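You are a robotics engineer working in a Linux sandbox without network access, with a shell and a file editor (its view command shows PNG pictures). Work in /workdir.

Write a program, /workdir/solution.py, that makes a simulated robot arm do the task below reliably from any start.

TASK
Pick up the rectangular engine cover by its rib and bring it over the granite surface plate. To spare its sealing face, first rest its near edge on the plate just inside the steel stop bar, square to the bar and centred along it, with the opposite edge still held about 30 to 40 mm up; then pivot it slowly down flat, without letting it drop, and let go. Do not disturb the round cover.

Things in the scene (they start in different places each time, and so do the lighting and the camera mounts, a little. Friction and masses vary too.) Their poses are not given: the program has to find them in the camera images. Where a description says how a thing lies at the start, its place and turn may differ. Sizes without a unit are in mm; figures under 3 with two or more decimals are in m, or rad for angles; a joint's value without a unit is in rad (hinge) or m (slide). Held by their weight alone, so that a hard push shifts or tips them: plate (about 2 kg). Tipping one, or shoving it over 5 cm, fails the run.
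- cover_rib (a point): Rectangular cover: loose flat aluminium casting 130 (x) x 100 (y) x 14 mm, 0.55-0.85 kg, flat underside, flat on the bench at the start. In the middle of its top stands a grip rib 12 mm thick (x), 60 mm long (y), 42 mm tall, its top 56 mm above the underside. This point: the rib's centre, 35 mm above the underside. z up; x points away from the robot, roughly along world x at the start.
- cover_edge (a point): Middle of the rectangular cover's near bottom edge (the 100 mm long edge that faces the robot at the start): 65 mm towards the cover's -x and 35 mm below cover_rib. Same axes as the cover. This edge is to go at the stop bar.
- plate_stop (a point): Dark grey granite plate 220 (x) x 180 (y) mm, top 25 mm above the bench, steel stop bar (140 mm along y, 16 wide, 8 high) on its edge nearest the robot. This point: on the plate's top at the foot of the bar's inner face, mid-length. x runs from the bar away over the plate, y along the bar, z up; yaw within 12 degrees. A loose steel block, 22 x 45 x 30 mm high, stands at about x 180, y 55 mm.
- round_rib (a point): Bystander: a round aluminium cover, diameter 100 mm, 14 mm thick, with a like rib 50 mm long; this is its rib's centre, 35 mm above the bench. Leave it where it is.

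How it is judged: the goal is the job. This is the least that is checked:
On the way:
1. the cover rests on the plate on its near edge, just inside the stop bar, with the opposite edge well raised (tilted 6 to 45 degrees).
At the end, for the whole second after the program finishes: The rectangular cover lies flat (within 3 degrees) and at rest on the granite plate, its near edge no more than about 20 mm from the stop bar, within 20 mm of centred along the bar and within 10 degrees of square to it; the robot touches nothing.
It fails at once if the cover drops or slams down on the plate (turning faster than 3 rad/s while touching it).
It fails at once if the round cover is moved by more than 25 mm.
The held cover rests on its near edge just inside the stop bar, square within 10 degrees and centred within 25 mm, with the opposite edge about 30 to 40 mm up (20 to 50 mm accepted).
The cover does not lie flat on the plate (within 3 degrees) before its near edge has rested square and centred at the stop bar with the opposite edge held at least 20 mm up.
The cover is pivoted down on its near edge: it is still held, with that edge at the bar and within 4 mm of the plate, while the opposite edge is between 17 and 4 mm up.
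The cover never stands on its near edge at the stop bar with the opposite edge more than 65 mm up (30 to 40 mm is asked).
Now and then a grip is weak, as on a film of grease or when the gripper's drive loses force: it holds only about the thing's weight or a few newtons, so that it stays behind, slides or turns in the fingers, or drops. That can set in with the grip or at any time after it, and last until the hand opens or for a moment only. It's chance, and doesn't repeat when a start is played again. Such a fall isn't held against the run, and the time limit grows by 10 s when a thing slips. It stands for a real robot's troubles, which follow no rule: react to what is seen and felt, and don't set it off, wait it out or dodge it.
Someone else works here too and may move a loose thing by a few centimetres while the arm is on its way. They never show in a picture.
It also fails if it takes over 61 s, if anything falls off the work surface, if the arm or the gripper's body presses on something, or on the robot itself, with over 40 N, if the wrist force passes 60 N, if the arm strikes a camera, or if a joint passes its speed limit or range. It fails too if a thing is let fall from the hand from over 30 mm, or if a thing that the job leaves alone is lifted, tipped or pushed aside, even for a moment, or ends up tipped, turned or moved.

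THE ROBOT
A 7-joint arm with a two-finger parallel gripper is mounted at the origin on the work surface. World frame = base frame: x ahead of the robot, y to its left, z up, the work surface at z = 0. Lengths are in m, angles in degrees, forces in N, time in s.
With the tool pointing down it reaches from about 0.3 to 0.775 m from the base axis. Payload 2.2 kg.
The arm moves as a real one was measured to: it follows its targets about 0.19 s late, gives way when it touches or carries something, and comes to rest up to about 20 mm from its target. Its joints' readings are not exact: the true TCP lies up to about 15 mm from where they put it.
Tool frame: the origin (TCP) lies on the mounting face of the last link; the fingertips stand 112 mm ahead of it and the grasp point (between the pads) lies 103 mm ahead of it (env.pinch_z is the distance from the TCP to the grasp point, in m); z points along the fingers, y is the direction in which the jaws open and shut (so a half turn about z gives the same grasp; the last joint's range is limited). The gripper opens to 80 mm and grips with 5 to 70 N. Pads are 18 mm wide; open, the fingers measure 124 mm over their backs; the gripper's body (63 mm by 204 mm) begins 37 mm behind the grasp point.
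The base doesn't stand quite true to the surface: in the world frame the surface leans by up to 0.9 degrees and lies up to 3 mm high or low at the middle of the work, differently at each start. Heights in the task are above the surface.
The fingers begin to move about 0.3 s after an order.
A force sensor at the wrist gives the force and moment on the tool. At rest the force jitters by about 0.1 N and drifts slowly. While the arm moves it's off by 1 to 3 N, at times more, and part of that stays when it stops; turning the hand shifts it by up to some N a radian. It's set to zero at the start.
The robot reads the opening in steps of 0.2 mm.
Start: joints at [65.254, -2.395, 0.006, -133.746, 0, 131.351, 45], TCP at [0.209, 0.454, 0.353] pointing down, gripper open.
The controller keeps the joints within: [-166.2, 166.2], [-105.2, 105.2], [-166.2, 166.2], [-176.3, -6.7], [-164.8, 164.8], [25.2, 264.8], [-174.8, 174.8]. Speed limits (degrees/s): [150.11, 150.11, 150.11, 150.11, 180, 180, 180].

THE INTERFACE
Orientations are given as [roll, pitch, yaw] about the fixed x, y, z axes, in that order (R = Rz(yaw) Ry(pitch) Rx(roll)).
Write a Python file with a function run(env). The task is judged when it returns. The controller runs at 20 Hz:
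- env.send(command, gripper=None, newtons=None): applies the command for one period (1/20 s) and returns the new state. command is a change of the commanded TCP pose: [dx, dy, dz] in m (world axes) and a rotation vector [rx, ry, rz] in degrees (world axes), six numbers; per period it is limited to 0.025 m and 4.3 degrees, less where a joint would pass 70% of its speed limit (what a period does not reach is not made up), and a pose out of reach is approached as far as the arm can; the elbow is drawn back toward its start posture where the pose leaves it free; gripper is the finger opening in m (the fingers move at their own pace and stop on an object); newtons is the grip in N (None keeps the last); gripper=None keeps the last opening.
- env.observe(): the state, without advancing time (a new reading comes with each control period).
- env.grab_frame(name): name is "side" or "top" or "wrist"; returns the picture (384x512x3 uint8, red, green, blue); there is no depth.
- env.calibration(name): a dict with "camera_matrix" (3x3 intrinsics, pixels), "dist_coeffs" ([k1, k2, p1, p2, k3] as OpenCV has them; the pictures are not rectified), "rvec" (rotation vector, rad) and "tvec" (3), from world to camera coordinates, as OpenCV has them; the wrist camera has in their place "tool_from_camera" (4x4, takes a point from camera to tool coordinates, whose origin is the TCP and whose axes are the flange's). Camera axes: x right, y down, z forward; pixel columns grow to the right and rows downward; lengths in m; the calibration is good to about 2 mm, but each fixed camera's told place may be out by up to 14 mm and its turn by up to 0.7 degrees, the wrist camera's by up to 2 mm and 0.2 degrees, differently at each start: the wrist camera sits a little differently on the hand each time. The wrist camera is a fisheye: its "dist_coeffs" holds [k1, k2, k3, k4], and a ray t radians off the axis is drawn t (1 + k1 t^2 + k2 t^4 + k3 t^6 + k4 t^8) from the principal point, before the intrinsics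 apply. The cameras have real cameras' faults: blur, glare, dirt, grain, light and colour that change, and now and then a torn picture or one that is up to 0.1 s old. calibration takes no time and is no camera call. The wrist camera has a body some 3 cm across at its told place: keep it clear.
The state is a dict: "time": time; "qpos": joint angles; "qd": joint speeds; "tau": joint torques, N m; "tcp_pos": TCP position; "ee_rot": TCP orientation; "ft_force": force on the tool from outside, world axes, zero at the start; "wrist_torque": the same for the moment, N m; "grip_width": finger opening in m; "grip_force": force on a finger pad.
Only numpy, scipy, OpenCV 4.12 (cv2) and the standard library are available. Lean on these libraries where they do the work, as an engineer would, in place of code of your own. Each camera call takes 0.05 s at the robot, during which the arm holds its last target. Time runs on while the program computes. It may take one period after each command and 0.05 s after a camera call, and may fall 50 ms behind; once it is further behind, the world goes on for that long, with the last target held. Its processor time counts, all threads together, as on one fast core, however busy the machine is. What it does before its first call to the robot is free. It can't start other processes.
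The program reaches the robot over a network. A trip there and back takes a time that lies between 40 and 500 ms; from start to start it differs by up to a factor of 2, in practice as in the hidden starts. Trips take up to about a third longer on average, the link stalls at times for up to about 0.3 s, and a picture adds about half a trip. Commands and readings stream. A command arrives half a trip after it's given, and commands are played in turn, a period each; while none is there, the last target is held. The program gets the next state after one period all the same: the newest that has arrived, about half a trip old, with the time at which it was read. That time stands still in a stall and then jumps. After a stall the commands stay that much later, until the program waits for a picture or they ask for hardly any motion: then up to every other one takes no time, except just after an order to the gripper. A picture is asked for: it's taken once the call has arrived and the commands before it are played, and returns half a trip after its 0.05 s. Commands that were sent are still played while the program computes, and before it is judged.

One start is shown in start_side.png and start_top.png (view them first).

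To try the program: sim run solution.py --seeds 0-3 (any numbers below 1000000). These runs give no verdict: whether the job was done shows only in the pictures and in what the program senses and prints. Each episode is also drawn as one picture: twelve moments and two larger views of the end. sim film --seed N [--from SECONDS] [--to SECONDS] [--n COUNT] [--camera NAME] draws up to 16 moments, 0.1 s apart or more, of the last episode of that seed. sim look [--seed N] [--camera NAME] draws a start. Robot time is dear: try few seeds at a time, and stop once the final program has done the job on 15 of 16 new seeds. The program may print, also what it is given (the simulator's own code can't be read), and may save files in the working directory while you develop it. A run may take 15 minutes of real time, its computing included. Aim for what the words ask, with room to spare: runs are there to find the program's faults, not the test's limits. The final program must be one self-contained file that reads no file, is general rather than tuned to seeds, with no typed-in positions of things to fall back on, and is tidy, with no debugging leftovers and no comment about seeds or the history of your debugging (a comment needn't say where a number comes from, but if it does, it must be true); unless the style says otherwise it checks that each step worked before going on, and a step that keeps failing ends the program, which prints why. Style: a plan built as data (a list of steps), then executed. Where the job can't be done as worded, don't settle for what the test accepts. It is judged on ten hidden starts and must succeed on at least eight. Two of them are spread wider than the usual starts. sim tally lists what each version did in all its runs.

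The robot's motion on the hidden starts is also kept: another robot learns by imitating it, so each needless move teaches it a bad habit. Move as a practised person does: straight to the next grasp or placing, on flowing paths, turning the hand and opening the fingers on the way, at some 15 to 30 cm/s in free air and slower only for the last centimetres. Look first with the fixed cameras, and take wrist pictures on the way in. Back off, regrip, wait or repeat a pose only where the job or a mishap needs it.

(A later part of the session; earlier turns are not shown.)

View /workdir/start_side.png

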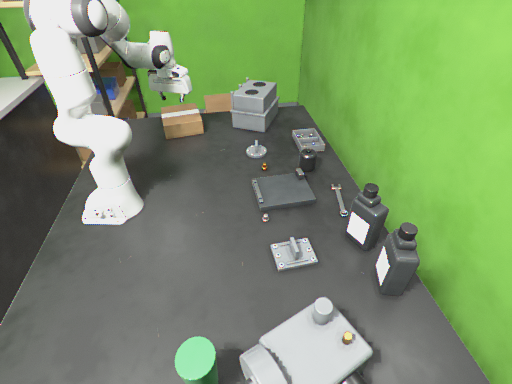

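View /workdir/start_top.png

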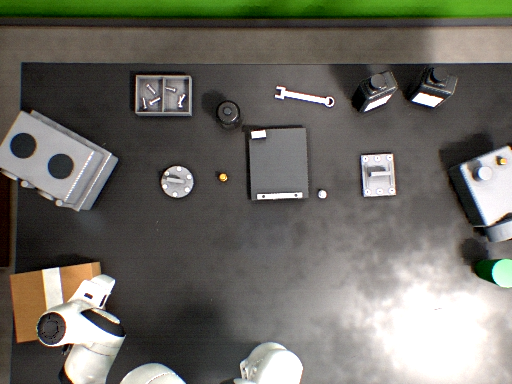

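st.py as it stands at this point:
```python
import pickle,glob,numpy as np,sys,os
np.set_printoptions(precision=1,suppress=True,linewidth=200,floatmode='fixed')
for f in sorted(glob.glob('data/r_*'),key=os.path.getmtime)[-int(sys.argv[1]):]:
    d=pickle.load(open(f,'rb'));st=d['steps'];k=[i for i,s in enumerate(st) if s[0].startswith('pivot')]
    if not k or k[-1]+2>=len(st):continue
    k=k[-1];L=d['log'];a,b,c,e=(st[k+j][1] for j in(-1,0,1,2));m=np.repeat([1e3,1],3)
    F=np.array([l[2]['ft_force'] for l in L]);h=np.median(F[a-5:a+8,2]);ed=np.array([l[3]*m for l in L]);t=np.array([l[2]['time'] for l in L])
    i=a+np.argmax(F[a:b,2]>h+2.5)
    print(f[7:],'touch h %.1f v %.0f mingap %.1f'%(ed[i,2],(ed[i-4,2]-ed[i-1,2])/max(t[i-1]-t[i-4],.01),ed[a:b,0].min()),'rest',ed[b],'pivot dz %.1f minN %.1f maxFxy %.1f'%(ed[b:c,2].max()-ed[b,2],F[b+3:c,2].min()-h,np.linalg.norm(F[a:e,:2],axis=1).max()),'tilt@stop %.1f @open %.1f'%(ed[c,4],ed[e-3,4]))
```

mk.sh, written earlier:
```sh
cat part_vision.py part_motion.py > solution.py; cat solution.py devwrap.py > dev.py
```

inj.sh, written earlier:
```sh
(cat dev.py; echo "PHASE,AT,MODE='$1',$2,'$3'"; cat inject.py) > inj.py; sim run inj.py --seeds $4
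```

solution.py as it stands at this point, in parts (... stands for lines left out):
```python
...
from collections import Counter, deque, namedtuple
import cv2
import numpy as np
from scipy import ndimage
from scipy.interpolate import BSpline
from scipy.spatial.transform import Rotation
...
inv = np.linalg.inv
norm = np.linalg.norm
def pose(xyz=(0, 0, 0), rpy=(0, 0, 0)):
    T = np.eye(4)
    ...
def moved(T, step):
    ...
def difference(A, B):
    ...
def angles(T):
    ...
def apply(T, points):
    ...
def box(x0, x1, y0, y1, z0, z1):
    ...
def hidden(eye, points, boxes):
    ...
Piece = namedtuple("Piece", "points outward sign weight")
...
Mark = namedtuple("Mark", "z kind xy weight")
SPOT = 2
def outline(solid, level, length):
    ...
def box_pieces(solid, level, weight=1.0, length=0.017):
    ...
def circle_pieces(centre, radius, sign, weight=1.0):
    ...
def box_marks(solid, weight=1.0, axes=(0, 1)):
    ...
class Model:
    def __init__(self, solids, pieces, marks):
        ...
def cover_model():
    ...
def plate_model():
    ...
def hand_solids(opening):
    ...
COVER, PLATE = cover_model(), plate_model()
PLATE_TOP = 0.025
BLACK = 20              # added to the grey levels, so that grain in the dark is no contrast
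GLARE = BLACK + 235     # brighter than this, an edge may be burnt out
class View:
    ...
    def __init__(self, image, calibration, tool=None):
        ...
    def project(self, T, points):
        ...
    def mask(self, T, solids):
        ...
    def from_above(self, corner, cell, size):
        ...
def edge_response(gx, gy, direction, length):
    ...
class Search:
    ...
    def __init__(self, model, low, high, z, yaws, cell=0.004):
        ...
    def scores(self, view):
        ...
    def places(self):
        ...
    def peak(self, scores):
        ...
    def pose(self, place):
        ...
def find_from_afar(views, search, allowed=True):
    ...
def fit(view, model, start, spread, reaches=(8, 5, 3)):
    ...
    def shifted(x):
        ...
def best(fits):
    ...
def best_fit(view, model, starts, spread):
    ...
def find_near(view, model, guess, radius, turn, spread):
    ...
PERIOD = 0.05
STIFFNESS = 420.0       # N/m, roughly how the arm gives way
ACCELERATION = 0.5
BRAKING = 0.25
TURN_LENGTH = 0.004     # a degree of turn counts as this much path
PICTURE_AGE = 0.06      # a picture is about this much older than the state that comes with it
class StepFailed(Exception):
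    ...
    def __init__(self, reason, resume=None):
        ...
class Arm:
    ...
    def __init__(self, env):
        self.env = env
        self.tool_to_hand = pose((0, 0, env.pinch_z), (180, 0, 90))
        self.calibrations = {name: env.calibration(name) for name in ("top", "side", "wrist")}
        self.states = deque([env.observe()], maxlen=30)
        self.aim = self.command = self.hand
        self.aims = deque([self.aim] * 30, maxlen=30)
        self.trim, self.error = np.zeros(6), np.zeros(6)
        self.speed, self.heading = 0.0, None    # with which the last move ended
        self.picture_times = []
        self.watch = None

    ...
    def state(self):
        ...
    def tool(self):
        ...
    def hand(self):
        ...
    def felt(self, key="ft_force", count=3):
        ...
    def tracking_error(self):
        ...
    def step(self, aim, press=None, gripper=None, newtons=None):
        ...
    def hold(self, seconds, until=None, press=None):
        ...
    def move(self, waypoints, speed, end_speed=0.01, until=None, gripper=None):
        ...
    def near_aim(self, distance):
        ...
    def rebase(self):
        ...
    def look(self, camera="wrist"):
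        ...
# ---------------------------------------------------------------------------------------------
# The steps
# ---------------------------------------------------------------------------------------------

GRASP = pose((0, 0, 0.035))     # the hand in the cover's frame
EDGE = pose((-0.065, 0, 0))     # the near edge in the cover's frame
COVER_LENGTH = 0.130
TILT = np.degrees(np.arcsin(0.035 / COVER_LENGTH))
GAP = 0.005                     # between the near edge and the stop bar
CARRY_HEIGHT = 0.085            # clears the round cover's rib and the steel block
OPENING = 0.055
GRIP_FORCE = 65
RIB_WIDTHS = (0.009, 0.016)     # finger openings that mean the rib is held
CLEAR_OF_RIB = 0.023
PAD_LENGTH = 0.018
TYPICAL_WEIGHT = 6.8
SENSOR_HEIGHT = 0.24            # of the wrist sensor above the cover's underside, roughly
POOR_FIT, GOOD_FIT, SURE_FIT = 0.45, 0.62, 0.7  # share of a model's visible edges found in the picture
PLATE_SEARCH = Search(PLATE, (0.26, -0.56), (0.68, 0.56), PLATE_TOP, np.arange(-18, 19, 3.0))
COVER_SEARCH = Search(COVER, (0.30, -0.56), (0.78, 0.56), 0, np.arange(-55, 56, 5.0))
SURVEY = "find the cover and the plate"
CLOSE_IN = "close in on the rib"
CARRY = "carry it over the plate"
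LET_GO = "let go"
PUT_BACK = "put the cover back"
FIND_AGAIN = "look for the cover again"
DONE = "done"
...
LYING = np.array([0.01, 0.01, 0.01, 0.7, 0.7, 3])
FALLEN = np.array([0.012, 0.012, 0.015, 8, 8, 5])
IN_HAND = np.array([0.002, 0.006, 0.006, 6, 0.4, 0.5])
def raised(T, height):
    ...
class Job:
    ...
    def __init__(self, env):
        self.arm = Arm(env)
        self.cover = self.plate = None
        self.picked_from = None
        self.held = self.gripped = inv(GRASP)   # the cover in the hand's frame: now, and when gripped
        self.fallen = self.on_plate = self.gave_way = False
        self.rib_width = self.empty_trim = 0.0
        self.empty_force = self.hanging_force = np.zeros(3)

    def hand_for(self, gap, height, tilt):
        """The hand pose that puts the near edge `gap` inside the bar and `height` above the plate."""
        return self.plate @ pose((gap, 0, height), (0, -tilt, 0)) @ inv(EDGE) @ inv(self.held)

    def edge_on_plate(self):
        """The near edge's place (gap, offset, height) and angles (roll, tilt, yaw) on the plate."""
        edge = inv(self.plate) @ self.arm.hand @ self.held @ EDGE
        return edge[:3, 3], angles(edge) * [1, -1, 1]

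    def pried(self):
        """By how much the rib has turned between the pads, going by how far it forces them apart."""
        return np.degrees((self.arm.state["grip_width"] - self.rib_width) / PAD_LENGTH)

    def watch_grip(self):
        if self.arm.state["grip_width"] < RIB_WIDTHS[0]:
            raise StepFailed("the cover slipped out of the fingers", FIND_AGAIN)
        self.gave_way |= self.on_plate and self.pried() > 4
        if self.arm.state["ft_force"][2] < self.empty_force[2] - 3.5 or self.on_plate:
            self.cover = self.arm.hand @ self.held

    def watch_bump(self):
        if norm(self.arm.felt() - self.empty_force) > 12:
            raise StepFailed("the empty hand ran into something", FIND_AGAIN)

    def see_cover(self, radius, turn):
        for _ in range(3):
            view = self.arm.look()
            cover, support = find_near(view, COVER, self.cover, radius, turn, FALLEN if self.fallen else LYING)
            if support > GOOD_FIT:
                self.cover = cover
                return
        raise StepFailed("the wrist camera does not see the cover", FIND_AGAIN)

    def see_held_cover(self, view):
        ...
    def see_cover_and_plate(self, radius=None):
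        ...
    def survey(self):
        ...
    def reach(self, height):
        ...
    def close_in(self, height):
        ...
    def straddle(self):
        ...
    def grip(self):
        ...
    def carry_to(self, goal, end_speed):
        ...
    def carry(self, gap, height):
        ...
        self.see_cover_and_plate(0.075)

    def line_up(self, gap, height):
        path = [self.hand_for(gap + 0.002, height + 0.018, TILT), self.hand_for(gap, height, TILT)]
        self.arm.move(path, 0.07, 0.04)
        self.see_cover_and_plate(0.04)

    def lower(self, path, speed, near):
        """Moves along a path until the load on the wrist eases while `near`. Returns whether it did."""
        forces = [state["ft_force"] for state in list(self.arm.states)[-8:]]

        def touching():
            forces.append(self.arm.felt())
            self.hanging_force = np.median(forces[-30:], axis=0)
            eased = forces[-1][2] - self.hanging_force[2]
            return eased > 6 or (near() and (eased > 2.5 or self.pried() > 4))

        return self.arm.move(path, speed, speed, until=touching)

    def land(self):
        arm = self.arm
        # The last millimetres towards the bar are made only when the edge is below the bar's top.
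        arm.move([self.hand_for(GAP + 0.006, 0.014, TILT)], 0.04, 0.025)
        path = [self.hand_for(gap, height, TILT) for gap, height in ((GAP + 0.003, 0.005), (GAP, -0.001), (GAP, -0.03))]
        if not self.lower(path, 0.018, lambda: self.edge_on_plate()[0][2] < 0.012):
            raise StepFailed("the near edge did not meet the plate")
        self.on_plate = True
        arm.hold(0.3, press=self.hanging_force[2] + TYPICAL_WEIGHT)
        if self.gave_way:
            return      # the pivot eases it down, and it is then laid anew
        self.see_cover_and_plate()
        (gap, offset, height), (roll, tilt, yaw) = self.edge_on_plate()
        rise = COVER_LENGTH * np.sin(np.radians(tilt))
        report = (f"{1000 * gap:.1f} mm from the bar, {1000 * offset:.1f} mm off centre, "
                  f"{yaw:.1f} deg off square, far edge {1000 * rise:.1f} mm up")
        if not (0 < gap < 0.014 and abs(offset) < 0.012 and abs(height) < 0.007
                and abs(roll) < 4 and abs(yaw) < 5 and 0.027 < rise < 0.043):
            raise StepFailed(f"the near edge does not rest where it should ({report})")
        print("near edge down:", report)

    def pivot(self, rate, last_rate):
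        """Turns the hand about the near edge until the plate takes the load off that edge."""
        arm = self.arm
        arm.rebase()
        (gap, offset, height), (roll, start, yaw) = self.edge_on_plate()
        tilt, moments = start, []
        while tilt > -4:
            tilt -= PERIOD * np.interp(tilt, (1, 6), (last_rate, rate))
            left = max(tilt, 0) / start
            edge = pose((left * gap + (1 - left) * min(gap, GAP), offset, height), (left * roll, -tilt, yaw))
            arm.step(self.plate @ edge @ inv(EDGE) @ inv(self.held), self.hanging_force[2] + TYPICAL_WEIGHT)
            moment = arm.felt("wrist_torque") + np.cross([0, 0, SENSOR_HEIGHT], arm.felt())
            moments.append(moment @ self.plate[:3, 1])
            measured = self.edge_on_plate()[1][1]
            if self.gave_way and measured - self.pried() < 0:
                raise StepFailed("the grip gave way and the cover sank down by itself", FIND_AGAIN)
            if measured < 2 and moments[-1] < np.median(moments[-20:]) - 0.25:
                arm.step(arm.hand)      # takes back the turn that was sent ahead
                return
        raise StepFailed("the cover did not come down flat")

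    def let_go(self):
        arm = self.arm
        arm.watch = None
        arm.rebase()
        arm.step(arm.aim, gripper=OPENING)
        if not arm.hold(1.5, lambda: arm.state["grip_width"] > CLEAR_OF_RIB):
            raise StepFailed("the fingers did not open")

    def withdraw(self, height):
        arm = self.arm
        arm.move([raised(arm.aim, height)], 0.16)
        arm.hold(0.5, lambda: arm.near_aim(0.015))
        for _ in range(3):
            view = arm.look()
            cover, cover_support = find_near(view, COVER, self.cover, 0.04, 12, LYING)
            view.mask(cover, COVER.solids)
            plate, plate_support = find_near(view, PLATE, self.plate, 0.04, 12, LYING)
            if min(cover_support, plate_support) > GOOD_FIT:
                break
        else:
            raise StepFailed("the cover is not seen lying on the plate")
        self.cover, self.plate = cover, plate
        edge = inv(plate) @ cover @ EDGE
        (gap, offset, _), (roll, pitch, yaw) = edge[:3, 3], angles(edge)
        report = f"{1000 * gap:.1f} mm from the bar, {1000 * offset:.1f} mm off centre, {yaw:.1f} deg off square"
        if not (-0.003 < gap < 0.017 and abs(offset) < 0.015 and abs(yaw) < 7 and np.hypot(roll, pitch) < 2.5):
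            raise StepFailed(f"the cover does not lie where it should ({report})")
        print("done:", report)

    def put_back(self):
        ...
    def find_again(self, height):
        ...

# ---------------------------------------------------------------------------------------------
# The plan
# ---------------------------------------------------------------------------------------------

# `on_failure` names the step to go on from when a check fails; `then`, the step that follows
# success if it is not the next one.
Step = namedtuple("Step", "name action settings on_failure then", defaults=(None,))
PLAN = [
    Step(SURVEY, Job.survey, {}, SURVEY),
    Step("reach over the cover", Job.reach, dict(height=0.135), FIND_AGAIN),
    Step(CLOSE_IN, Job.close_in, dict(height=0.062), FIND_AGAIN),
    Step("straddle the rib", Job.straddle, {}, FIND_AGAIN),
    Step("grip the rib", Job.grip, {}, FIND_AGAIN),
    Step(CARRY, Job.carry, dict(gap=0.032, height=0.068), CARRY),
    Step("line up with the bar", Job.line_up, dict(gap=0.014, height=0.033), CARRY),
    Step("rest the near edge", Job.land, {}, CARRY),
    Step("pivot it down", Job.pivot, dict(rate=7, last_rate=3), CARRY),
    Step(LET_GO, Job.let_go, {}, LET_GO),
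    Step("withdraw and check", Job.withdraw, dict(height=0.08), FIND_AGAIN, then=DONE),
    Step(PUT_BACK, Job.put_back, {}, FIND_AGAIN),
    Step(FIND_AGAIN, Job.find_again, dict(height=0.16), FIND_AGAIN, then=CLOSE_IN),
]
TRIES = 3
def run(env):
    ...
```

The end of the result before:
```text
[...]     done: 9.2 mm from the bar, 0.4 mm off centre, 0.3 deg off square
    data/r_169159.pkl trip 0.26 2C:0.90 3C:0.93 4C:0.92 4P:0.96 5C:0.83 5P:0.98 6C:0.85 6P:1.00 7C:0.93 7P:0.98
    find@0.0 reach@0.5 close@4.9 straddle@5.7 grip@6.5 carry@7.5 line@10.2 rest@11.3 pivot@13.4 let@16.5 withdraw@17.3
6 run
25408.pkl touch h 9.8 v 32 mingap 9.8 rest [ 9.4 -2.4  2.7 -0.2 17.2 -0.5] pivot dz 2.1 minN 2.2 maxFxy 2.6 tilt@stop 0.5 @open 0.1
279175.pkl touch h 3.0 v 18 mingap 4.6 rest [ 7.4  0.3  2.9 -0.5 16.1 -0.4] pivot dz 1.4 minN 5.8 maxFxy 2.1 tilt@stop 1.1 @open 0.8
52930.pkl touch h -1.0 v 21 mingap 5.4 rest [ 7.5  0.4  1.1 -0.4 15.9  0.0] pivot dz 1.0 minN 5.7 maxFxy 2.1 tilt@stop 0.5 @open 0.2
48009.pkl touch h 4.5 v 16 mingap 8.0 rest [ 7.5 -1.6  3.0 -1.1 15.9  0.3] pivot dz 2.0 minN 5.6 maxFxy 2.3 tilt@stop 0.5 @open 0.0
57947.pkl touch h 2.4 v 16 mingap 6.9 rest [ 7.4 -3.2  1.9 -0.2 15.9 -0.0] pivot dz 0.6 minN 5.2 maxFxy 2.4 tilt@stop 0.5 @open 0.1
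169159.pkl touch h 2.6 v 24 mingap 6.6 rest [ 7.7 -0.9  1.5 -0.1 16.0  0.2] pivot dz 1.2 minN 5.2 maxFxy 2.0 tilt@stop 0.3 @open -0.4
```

```bash
cd /workdir; python3 show.py 25408 7.8 13 2| cut -c1-200
```

```text
== line up with the bar
-- pic
 8.03 z 149 e    0.6   -1.6   18.8    0.2    0.9    0.2 |tr    2.8   20.9   -1.1 |F   -0.6   -0.3   -5.8 |M   -3.6   75.1 |g   11.6   64.8 |ed   23.2   -1.5   78.3    0.8   15.6    0.6
 8.13 z 148 e    3.1   -3.6   23.5    0.4    0.4    0.9 |tr    3.1   19.7   -1.2 |F   -0.3    0.2   -5.5 |M   -0.4   79.6 |g   11.6   64.8 |ed   22.6   -4.5   76.7    0.7   15.7    1.0
 8.24 z 146 e    5.1   -4.3   27.4    0.5   -0.1    1.3 |tr    3.4   18.6   -1.4 |F    0.1    0.2   -4.8 |M    1.9   65.1 |g   11.6   64.8 |ed   22.5   -5.3   75.5    0.6   15.8    1.3
 8.32 z 141 e    5.2   -4.5   29.6    0.5   -0.2    1.5 |tr    3.7   17.4   -1.5 |F   -0.9    0.4   -5.8 |M    4.1   72.6 |g   11.6   64.8 |ed   21.3   -5.6   71.1    0.5   16.0    1.4
 8.41 z 136 e    3.9   -4.6   29.2    0.4   -0.1    1.6 |tr    3.9   16.1   -1.6 |F   -1.0    0.2   -5.9 |M    5.7   74.2 |g   11.6   64.8 |ed   19.0   -5.7   66.0    0.4   15.8    1.5
 8.53 z 127 e    1.7   -4.9   26.3    0.3    0.2    1.6 |tr    4.0   14.8   -1.6 |F   -0.6    0.2   -5.7 |M    5.7   73.9 |g   11.6   64.8 |ed   16.2   -6.1   58.8    0.3   15.5    1.6
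== rest the near edge
-- pic
 8.98 z 101 e   -2.1   -5.0    8.3   -0.1    0.7    1.4 |tr    4.3   14.1   -1.7 |F   -0.4    0.1   -6.4 |M    8.7   74.7 |g   11.6   64.8 |ed   11.1   -7.4   36.5   -0.2   14.3    1.8
 9.07 z 101 e   -1.3   -5.0   11.8   -0.1    0.9    1.5 |tr    4.8   13.9   -1.7 |F   -0.5   -0.1   -5.7 |M    8.8   74.1 |g   11.6   64.8 |ed   10.9   -7.2   35.5   -0.2   14.3    1.8
 9.18 z 101 e    0.2   -4.9   15.5   -0.1    0.9    1.5 |tr    5.4   13.8   -1.8 |F   -0.1    0.3   -5.1 |M    6.7   70.2 |g   11.6   64.8 |ed   11.2   -7.1   35.5   -0.2   14.4    1.8
 9.18 z 101 e    0.9   -5.0   18.9   -0.1    1.1    1.6 |tr    5.6   13.8   -1.9 |F   -0.1    0.3   -5.1 |M    6.7   70.2 |g   11.6   64.8 |ed   11.7   -6.9   35.2   -0.2   14.5    1.7
 9.18 z 101 e    1.5   -5.1   21.0   -0.1    1.1    1.7 |tr    5.6   13.8   -1.9 |F   -0.1    0.3   -5.1 |M    6.7   70.2 |g   11.6   64.8 |ed   11.7   -6.9   35.2   -0.2   14.5    1.7
 9.47 z  92 e    2.4   -2.8   13.9   -0.1    0.5    1.0 |tr    5.7   13.7   -1.9 |F   -0.4    0.2   -6.5 |M   10.1   76.5 |g   11.6   64.8 |ed   12.6   -4.2   27.5   -0.1   15.1    1.1
 9.60 z  90 e    2.5   -2.3   13.3   -0.1    0.5    0.9 |tr    5.8   13.1   -1.9 |F   -0.8    0.0   -6.3 |M    7.8   78.0 |g   11.6   64.8 |ed   12.0   -3.5   24.5   -0.1   15.1    1.0
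 9.69 z  89 e    3.5   -2.1   14.2   -0.1    0.3    0.8 |tr    5.8   12.2   -2.0 |F   -0.6    0.4   -6.0 |M    7.6   73.2 |g   11.6   64.8 |ed   12.0   -3.1   23.1   -0.1   15.2    0.9
 9.79 z  87 e    4.3   -1.7   14.2   -0.1    0.1    0.6 |tr    5.5   11.0   -2.0 |F   -0.2   -0.2   -5.5 |M    9.7   73.2 |g   11.6   64.8 |ed   12.6   -2.5   21.8   -0.1   15.4    0.7
 9.87 z  86 e    4.6   -1.7   14.2   -0.1    0.1    0.6 |tr    5.2    9.6   -2.1 |F   -0.6    0.8   -5.7 |M    9.4   74.2 |g   11.6   64.8 |ed   12.6   -2.1   19.9   -0.1   15.5    0.6
 9.98 z  83 e    4.5   -1.8   12.9   -0.1    0.1    0.5 |tr    4.7    8.1   -2.1 |F    0.2    0.5   -5.6 |M    9.7   77.5 |g   11.6   64.8 |ed   11.9   -2.2   17.0   -0.1   15.5    0.5
10.07 z  80 e    4.5   -2.0   12.3   -0.1    0.0    0.4 |tr    4.3    6.8   -2.1 |F   -0.0    0.6   -5.4 |M    9.7   78.3 |g   11.6   64.8 |ed   11.1   -2.2   14.3   -0.1   15.6    0.4
10.19 z  77 e    3.7   -1.8   10.3   -0.1   -0.1    0.2 |tr    3.9    5.6   -2.1 |F   -0.1    0.0   -5.7 |M    7.8   76.8 |g   11.6   64.8 |ed   10.2   -2.1   11.2   -0.1   15.7    0.3
10.29 z  76 e    4.0   -1.7   11.1   -0.1   -0.3    0.1 |tr    3.5    4.7   -2.1 |F   -2.0   -0.0    2.3 |M   26.4  116.8 |g   11.6   65.1 |ed    9.9   -1.8    8.7   -0.1   15.8    0.2
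10.40 z  76 e    4.1   -1.6   11.4   -0.1   -0.6   -0.0 |tr    3.1    4.5   -2.1 |F   -1.5   -0.5    2.2 |M   10.8  100.7 |g   11.6   65.1 |ed   10.4   -1.7    8.6   -0.1   16.0    0.1
10.49 z  76 e    3.9   -1.7   11.5   -0.1   -0.8   -0.1 |tr    2.5    4.6   -2.0 |F   -1.1   -0.4    3.5 |M    6.4   93.2 |g   11.6   65.1 |ed   10.4   -1.5    8.5   -0.1   16.3   -0.0
10.60 z  76 e    3.7   -1.7   11.5   -0.1   -1.1   -0.1 |tr    1.8    5.0   -1.8 |F   -0.8   -1.2    5.1 |M    2.5   91.0 |g   11.6   65.2 |ed   10.4   -1.5    8.4   -0.0   16.6   -0.1
== pivot it down
-- pic
11.23 z  76 e   -0.4    0.0    0.7   -0.0   -0.7    0.0 |tr   -2.9   -4.9   -0.2 |F   -1.1   -2.1    7.2 |M  -12.2   94.1 |g   11.6   65.4 |ed    9.4   -2.4    2.7   -0.2   17.2   -0.5
11.32 z  76 e   -0.9    0.1    1.4   -0.1   -1.4    0.0 |tr   -2.9   -3.5   -0.2 |F   -1.1   -2.0    7.0 |M  -12.0   93.7 |g   11.6   65.4 |ed    9.4   -2.4    2.7   -0.2   17.2   -0.5
11.41 z  76 e   -1.3    0.1    2.1   -0.1   -2.1    0.0 |tr   -2.9   -1.9   -0.2 |F   -1.2   -2.1    6.8 |M  -15.7   93.2 |g   11.6   65.4 |ed    9.4   -2.4    2.7   -0.2   17.2   -0.5
11.53 z  76 e   -1.7    0.2    2.7   -0.2   -2.8    0.0 |tr   -2.9   -0.3   -0.2 |F   -0.2   -2.6    7.3 |M  -22.0   71.1 |g   11.6   65.3 |ed    9.4   -2.4    2.7   -0.2   17.2   -0.5
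11.62 z  76 e   -2.2    0.3    3.5   -0.2   -3.3    0.0 |tr   -2.9    1.3   -0.2 |F    0.8   -2.1    5.8 |M  -13.4   49.2 |g   11.6   65.1 |ed    9.2   -2.4    2.8   -0.2   17.1   -0.5
11.72 z  76 e   -2.6    1.1    3.8   -0.2   -3.4    0.0 |tr   -2.8    2.8   -0.1 |F    0.7   -2.1    4.7 |M  -11.4   49.3 |g   11.6   65.1 |ed    8.8   -2.0    3.0   -0.2   16.8   -0.5
11.84 z  75 e   -3.0    2.4    3.8   -0.2   -3.2    0.1 |tr   -2.6    4.0   -0.0 |F    0.8   -1.3    3.6 |M   -5.2   49.2 |g   11.6   65.0 |ed    8.2   -1.0    3.1   -0.1   16.1   -0.5
11.93 z  74 e   -3.4    3.5    3.9   -0.2   -3.1    0.1 |tr   -2.4    4.9    0.1 |F    0.5   -1.4    2.3 |M   -0.6   49.1 |g   11.6   65.0 |ed    7.4    0.0    3.3   -0.1   15.3   -0.5
12.03 z  73 e   -4.0    4.5    3.8   -0.1   -2.8    0.2 |tr   -2.0    5.5    0.2 |F    0.0   -0.8    1.5 |M    6.8   46.6 |g   11.6   65.0 |ed    6.6    1.0    3.4   -0.1   14.5   -0.4
12.14 z  72 e   -4.7    5.2    3.7   -0.0   -2.5    0.1 |tr   -1.5    5.9    0.2 |F    0.5   -0.7   -0.1 |M   14.5   44.0 |g   11.6   64.9 |ed    5.3    2.1    3.6   -0.0   13.3   -0.4
12.24 z  72 e   -5.6    5.4    3.6    0.0   -2.3    0.1 |tr   -0.9    5.7    0.2 |F    0.7   -0.1   -1.0 |M   20.4   45.9 |g   11.6   64.9 |ed    4.1    2.6    3.8    0.0   12.3   -0.4
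12.32 z  71 e   -6.5    5.3    3.8    0.1   -2.3   -0.0 |tr   -0.1    5.4    0.1 |F   -0.1    0.2   -1.8 |M   21.0   45.3 |g   11.6   64.9 |ed    2.9    2.7    3.9    0.1   11.5   -0.5
12.44 z  71 e   -6.6    5.0    4.0    0.1   -2.3   -0.1 |tr    0.8    4.6    0.0 |F    1.3    1.0   -3.4 |M   23.8   16.0 |g   11.6   64.8 |ed    2.0    2.6    4.2    0.1   10.8   -0.6
12.51 z  70 e   -6.6    4.8    4.2    0.1   -2.6   -0.2 |tr    1.8    3.5   -0.1 |F    0.4    0.4   -2.4 |M   29.5   30.7 |g   11.6   64.8 |ed    2.0    2.5    4.1    0.2   10.3   -0.7
12.63 z  69 e   -6.1    4.2    4.0    0.1   -2.6   -0.3 |tr    2.9    2.4   -0.1 |F   -0.4    0.6   -0.9 |M   39.2   54.9 |g   11.6   64.9 |ed    2.2    2.1    3.9    0.2    9.6   -0.8
12.72 z  68 e   -5.8    3.8    4.0    0.1   -2.7   -0.4 |tr    3.8    1.6   -0.2 |F   -0.2    1.1    0.2 |M   42.7   69.8 |g   11.6   65.0 |ed    2.3    1.8    3.8    0.2    9.0   -0.9
12.82 z  67 e   -5.5    3.4    4.0    0.1   -2.8   -0.5 |tr    4.7    1.0   -0.2 |F   -0.9    1.5    1.0 |M   43.1   84.0 |g   11.6   65.0 |ed    2.5    1.5    3.7    0.2    8.4   -1.0
12.94 z  67 e   -4.8    2.7    3.8    0.1   -2.5   -0.6 |tr    5.6    0.8   -0.2 |F   -1.5    1.2    1.4 |M   41.8   88.2 |g   11.6   65.1 |ed    2.8    1.1    3.6    0.2    7.6   -1.1
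2 reach over C 0.93 [487.8 199.5   1.4] [  0.1   0.1 -34.6] inhand [  13.3   14.2 -177.3] [0.4 0.4 1.0]
3 close in o C 0.86 [487.9 200.3   6.3] [ -0.0   0.2 -34.7] inhand [ -0.5   4.8 -93.1] [0.4 0.3 0.1]
4 carry it o C 0.86 [522.8   1.5 119.4] [  0.5 -14.2  -3.4] inhand [ -2.3  -2.2 -32.1] [ 0.6 -0.1  0.1]
4 carry it o P 0.94 [435.8  -1.1  23.8] [-0.4  0.7 -2.8]
5 line up wi C 0.80 [509.9  -9.4  76.2] [ -0.4 -14.5  -1.4] inhand [ -2.5  -2.1 -31.9] [ 0.5 -0.2  0.1]
5 line up wi P 0.96 [435.2   0.1  17.6] [-0.3 -0.1 -3.4]
6 rest the n C 0.85 [507.3  -5.7  44.7] [ -0.6 -17.1  -3.1] inhand [ -2.9  -2.3 -31.8] [ 0.4 -0.2  0.4]
6 rest the n P 0.95 [436.0   0.5  22.9] [-0.4  0.1 -2.7]
7 withdraw a C 0.82 [507.8  -7.4  26.5] [-0.5 -0.2 -3.5] inhand [ -10.9   -3.7 -106.8] [ 0.0  0.6 -0.2]
7 withdraw a P 0.99 [436.0  -2.1  26.4] [-0.2 -0.4 -3.1]
```

```bash
cd /workdir; python3 - <<'E'
import re
s=open('part_motion.py').read()
def rep(a,b):
    global s
    assert s.count(a)==1,a
    s=s.replace(a,b)
a=s.index('    def lower(');b=s.index('        self.on_plate = True\n')
s=s[:a]+'''    def lower(self, path, speed, near):
        """Moves down a path until the load on the wrist eases; a little is enough while `near`."""
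        arm = self.arm
        forces, sag = [state["ft_force"] for state in list(arm.states)[-8:]], arm.trim[2]

        def touching():
            forces.append(arm.felt())
            self.hanging_force = np.median(forces[-30:], axis=0)
            return forces[-1][2] - self.hanging_force[2] > (2.5 if near() else 6) or self.pried() > 4

        if not arm.move(path, speed, speed, until=touching):
            raise StepFailed("the cover met nothing on the way down")
        # However far the command had run ahead, press by the same small depth.
        arm.trim[2] = sag
        arm.aim = raised(arm.aim, arm.hand[2, 3] - arm.aim[2, 3] - 0.011)

    def land(self):
        """Rests the near edge on the plate, closing in on the bar only once below the bar's top."""
        arm = self.arm
        arm.move([self.hand_for(GAP + 0.006, 0.014)], 0.04, 0.025)
        path = [self.hand_for(GAP + 0.003, 0.005), self.hand_for(GAP, -0.001), self.hand_for(GAP, -0.03)]
        self.lower(path, 0.018, lambda: self.edge_on_plate()[0][2] < 0.012)
'''+s[b:]
rep("def hand_for(self, gap, height, tilt):","def hand_for(self, gap, height):")
rep('''"""The hand pose that puts the near edge `gap` inside the bar and `height` above the plate."""''','''"""The hand pose that holds the cover tilted, its near edge `gap` inside the bar and `height` up."""''')
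rep("pose((gap, 0, height), (0, -tilt, 0))","pose((gap, 0, height), (0, -TILT, 0))")
s=s.replace(", TILT)",")")
rep("np.arcsin(0.035 / COVER_LENGTH))","np.arcsin(0.034 / COVER_LENGTH))")
rep('''    def watch_grip(self):
''','''    def watch_grip(self):
        """Runs every period while the cover is held, and remembers where it was last felt."""
''')
rep('''    def see_cover(self, radius, turn):
''','''    def see_cover(self, radius, turn):
        """Measures the lying cover with the wrist camera; it may have been moved since the last look."""
''')
rep('''        self.fallen = self.on_plate = self.gave_way = False
        self.rib_width = self.empty_trim = 0.0
''','''        self.fallen = False                     # the cover may lie askew
        self.on_plate = False                   # the held cover's edge is down
        self.gave_way = False                   # and the cover has then turned in the fingers
        self.rib_width = self.empty_trim = 0.0
''')
rep("        self.watch = None\n","        self.watch = None                       # a check that runs after every period\n")
rep('''    def withdraw(self, height):
''','''    def withdraw(self, height):
        """Rises clear of the rib and checks how the cover lies."""
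''')
rep("            left = max(tilt, 0) / start\n            edge = pose((left * gap + (1 - left) * min(gap, GAP), offset, height), (left * roll, -tilt, yaw))",
    "            share = max(tilt, 0) / start\n            edge = pose((share * gap + (1 - share) * min(gap, GAP), offset, height), (share * roll, -tilt, yaw))")
rep('''TRIES = 3
''','''TRIES = 3   # a step that fails this often ends the program
''')
rep('''Step = namedtuple("Step"''','''# The last two steps are only reached after a mishap.
Step = namedtuple("Step"''')
open('part_motion.py','w').write(s)
E
sed -i 's/0.034 \/ COVER_LENGTH/0.0345 \/ COVER_LENGTH/' part_motion.py; sh mk.sh; awk 'length>120' solution.py; grep -n "hand_for" solution.py; sim run dev.py --seeds 15,0,20,21 | grep -v drawn || true; python3 st.py 4; sh inj.sh line 2 weak 22
```

```text
550:    def hand_for(self, gap, height):
670:        self.carry_to(self.hand_for(gap, height), 0.05)
674:        path = [self.hand_for(gap + 0.002, height + 0.018), self.hand_for(gap, height)]
697:        arm.move([self.hand_for(GAP + 0.006, 0.014)], 0.04, 0.025)
698:        path = [self.hand_for(GAP + 0.003, 0.005), self.hand_for(GAP, -0.001), self.hand_for(GAP, -0.03)]
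seed 15: ran (17.92 s, 0.19 s of it while the program computed)
  peaks (forces smoothed over 0.04 s; joint_speed as a share of its limit): {'wrist_N': 7.34, 'joint_speed': 0.25}
  printed:
    near edge down: 9.4 mm from the bar, -2.3 mm off centre, -0.6 deg off square, far edge 38.0 mm up
    done: 7.1 mm from the bar, -0.5 mm off centre, -0.2 deg off square
    data/r_25408.pkl trip 0.30 2C:0.93 3C:0.86 4C:0.86 4P:0.94 5C:0.80 5P:0.98 6C:0.82 6P:0.98 7C:0.83 7P:0.99
    find@0.0 reach@0.4 close@2.8 straddle@3.7 grip@4.6 carry@5.6 line@7.9 rest@8.9 pivot@11.1 let@14.5 withdraw@15.1
seed 0: ran (18.57 s, 0.19 s of it while the program computed)
  peaks (forces smoothed over 0.04 s; joint_speed as a share of its limit): {'wrist_N': 8.9, 'joint_speed': 0.26}
  printed:
    near edge down: 6.6 mm from the bar, -1.0 mm off centre, 0.2 deg off square, far edge 34.6 mm up
    done: 6.9 mm from the bar, -0.9 mm off centre, 0.2 deg off square
    data/r_170765.pkl trip 0.25 2C:0.93 3C:0.92 4C:0.96 4P:0.96 5C:0.92 5P:0.96 6C:0.85 6P:0.92 7C:0.94 7P:0.99
    find@0.0 reach@0.4 close@3.4 straddle@4.3 grip@5.2 carry@6.1 line@9.2 rest@10.0 pivot@12.2 let@15.2 withdraw@15.8
seed 20: ran (16.97 s, 0.29 s of it while the program computed)
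  peaks (forces smoothed over 0.04 s; joint_speed as a share of its limit): {'wrist_N': 6.98, 'joint_speed': 0.24}; upsets: ['cover was moved 26 mm at 2.0 s']
  printed:
    near edge down: 7.2 mm from the bar, -1.2 mm off centre, -0.1 deg off square, far edge 35.3 mm up
    done: 5.6 mm from the bar, -0.3 mm off centre, -0.1 deg off square
    data/r_468800.pkl trip 0.18 2C:0.95 3C:0.98 4C:0.89 4P:0.94 5C:0.88 5P:0.91 6C:0.91 6P:0.94 7C:0.96 7P:0.95
    find@0.0 reach@0.3 close@3.1 straddle@4.0 grip@5.0 carry@5.8 line@8.1 rest@8.9 pivot@11.0 let@13.7 withdraw@14.3
seed 21: ran (18.85 s, 0.22 s of it while the program computed)
  peaks (forces smoothed over 0.04 s; joint_speed as a share of its limit): {'wrist_N': 8.96, 'joint_speed': 0.2}
  printed:
    near edge down: 8.7 mm from the bar, -2.3 mm off centre, 0.1 deg off square, far edge 35.8 mm up
    done: 7.2 mm from the bar, -0.5 mm off centre, 0.1 deg off square
    data/r_74302.pkl trip 0.27 2C:0.99 3C:0.99 4C:0.90 4P:0.94 5C:0.93 5P:0.98 6C:0.94 6P:0.93 7C:0.90 7P:0.96
    find@0.0 reach@0.4 close@4.0 straddle@4.9 grip@5.7 carry@6.7 line@9.5 rest@10.7 pivot@12.6 let@15.4 withdraw@16.1
4 run
25408.pkl touch h 10.8 v 30 mingap 9.7 rest [ 9.4 -2.3  3.0 -0.2 17.0 -0.6] pivot dz 2.0 minN 1.6 maxFxy 2.5 tilt@stop 0.4 @open 0.1
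468800.pkl touch h 0.0 v 27 mingap 4.3 rest [ 7.2 -1.2  2.1 -0.6 15.8 -0.1] pivot dz 1.3 minN 5.7 maxFxy 2.7 tilt@stop 0.8 @open 0.5
170765.pkl touch h 1.9 v 7 mingap 6.7 rest [ 6.6 -1.0 -0.5 -0.6 15.4  0.2] pivot dz 0.7 minN 5.6 maxFxy 3.2 tilt@stop 0.3 @open -0.0
74302.pkl touch h 7.8 v 15 mingap 9.7 rest [ 8.7 -2.3  3.7  0.1 16.0  0.1] pivot dz 0.4 minN 4.8 maxFxy 2.4 tilt@stop 0.9 @open 0.5
seed 22: ran (32.25 s, 0.33 s of it while the program computed)
  peaks (forces smoothed over 0.04 s; joint_speed as a share of its limit): {'wrist_N': 8.74, 'joint_speed': 0.33}
  printed:
    15.8 s, pivot it down: the grip gave way and the cover sank down by itself
    near edge down: 7.4 mm from the bar, -0.7 mm off centre, 0.2 deg off square, far edge 34.5 mm up
    done: 6.8 mm from the bar, 0.8 mm off centre, 0.2 deg off square
    data/r_6854.pkl trip 0.29 2C:1.00 3C:1.00 4C:0.93 4P:1.00 5C:0.90 5P:1.00 6C:0.98 7C:0.96 8C:0.96 8P:0.98 9C:0.95 9P:1.00 10C:0.96 10P:0.95 11C:0.92 11P:0.96
    find@0.0 reach@0.4 close@4.0 straddle@5.1 grip@5.9 carry@7.0 line@10.2 rest@11.1 pivot@13.0 look@15.8 close@18.4 straddle@19.8 grip@20.7 carry@21.7 line@23.2 rest@24.0 pivot@26.0 let@28.6 withdraw@29.3
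seed 22 drawn, picture: /workdir/pics/film_58_22.png
1 run
```

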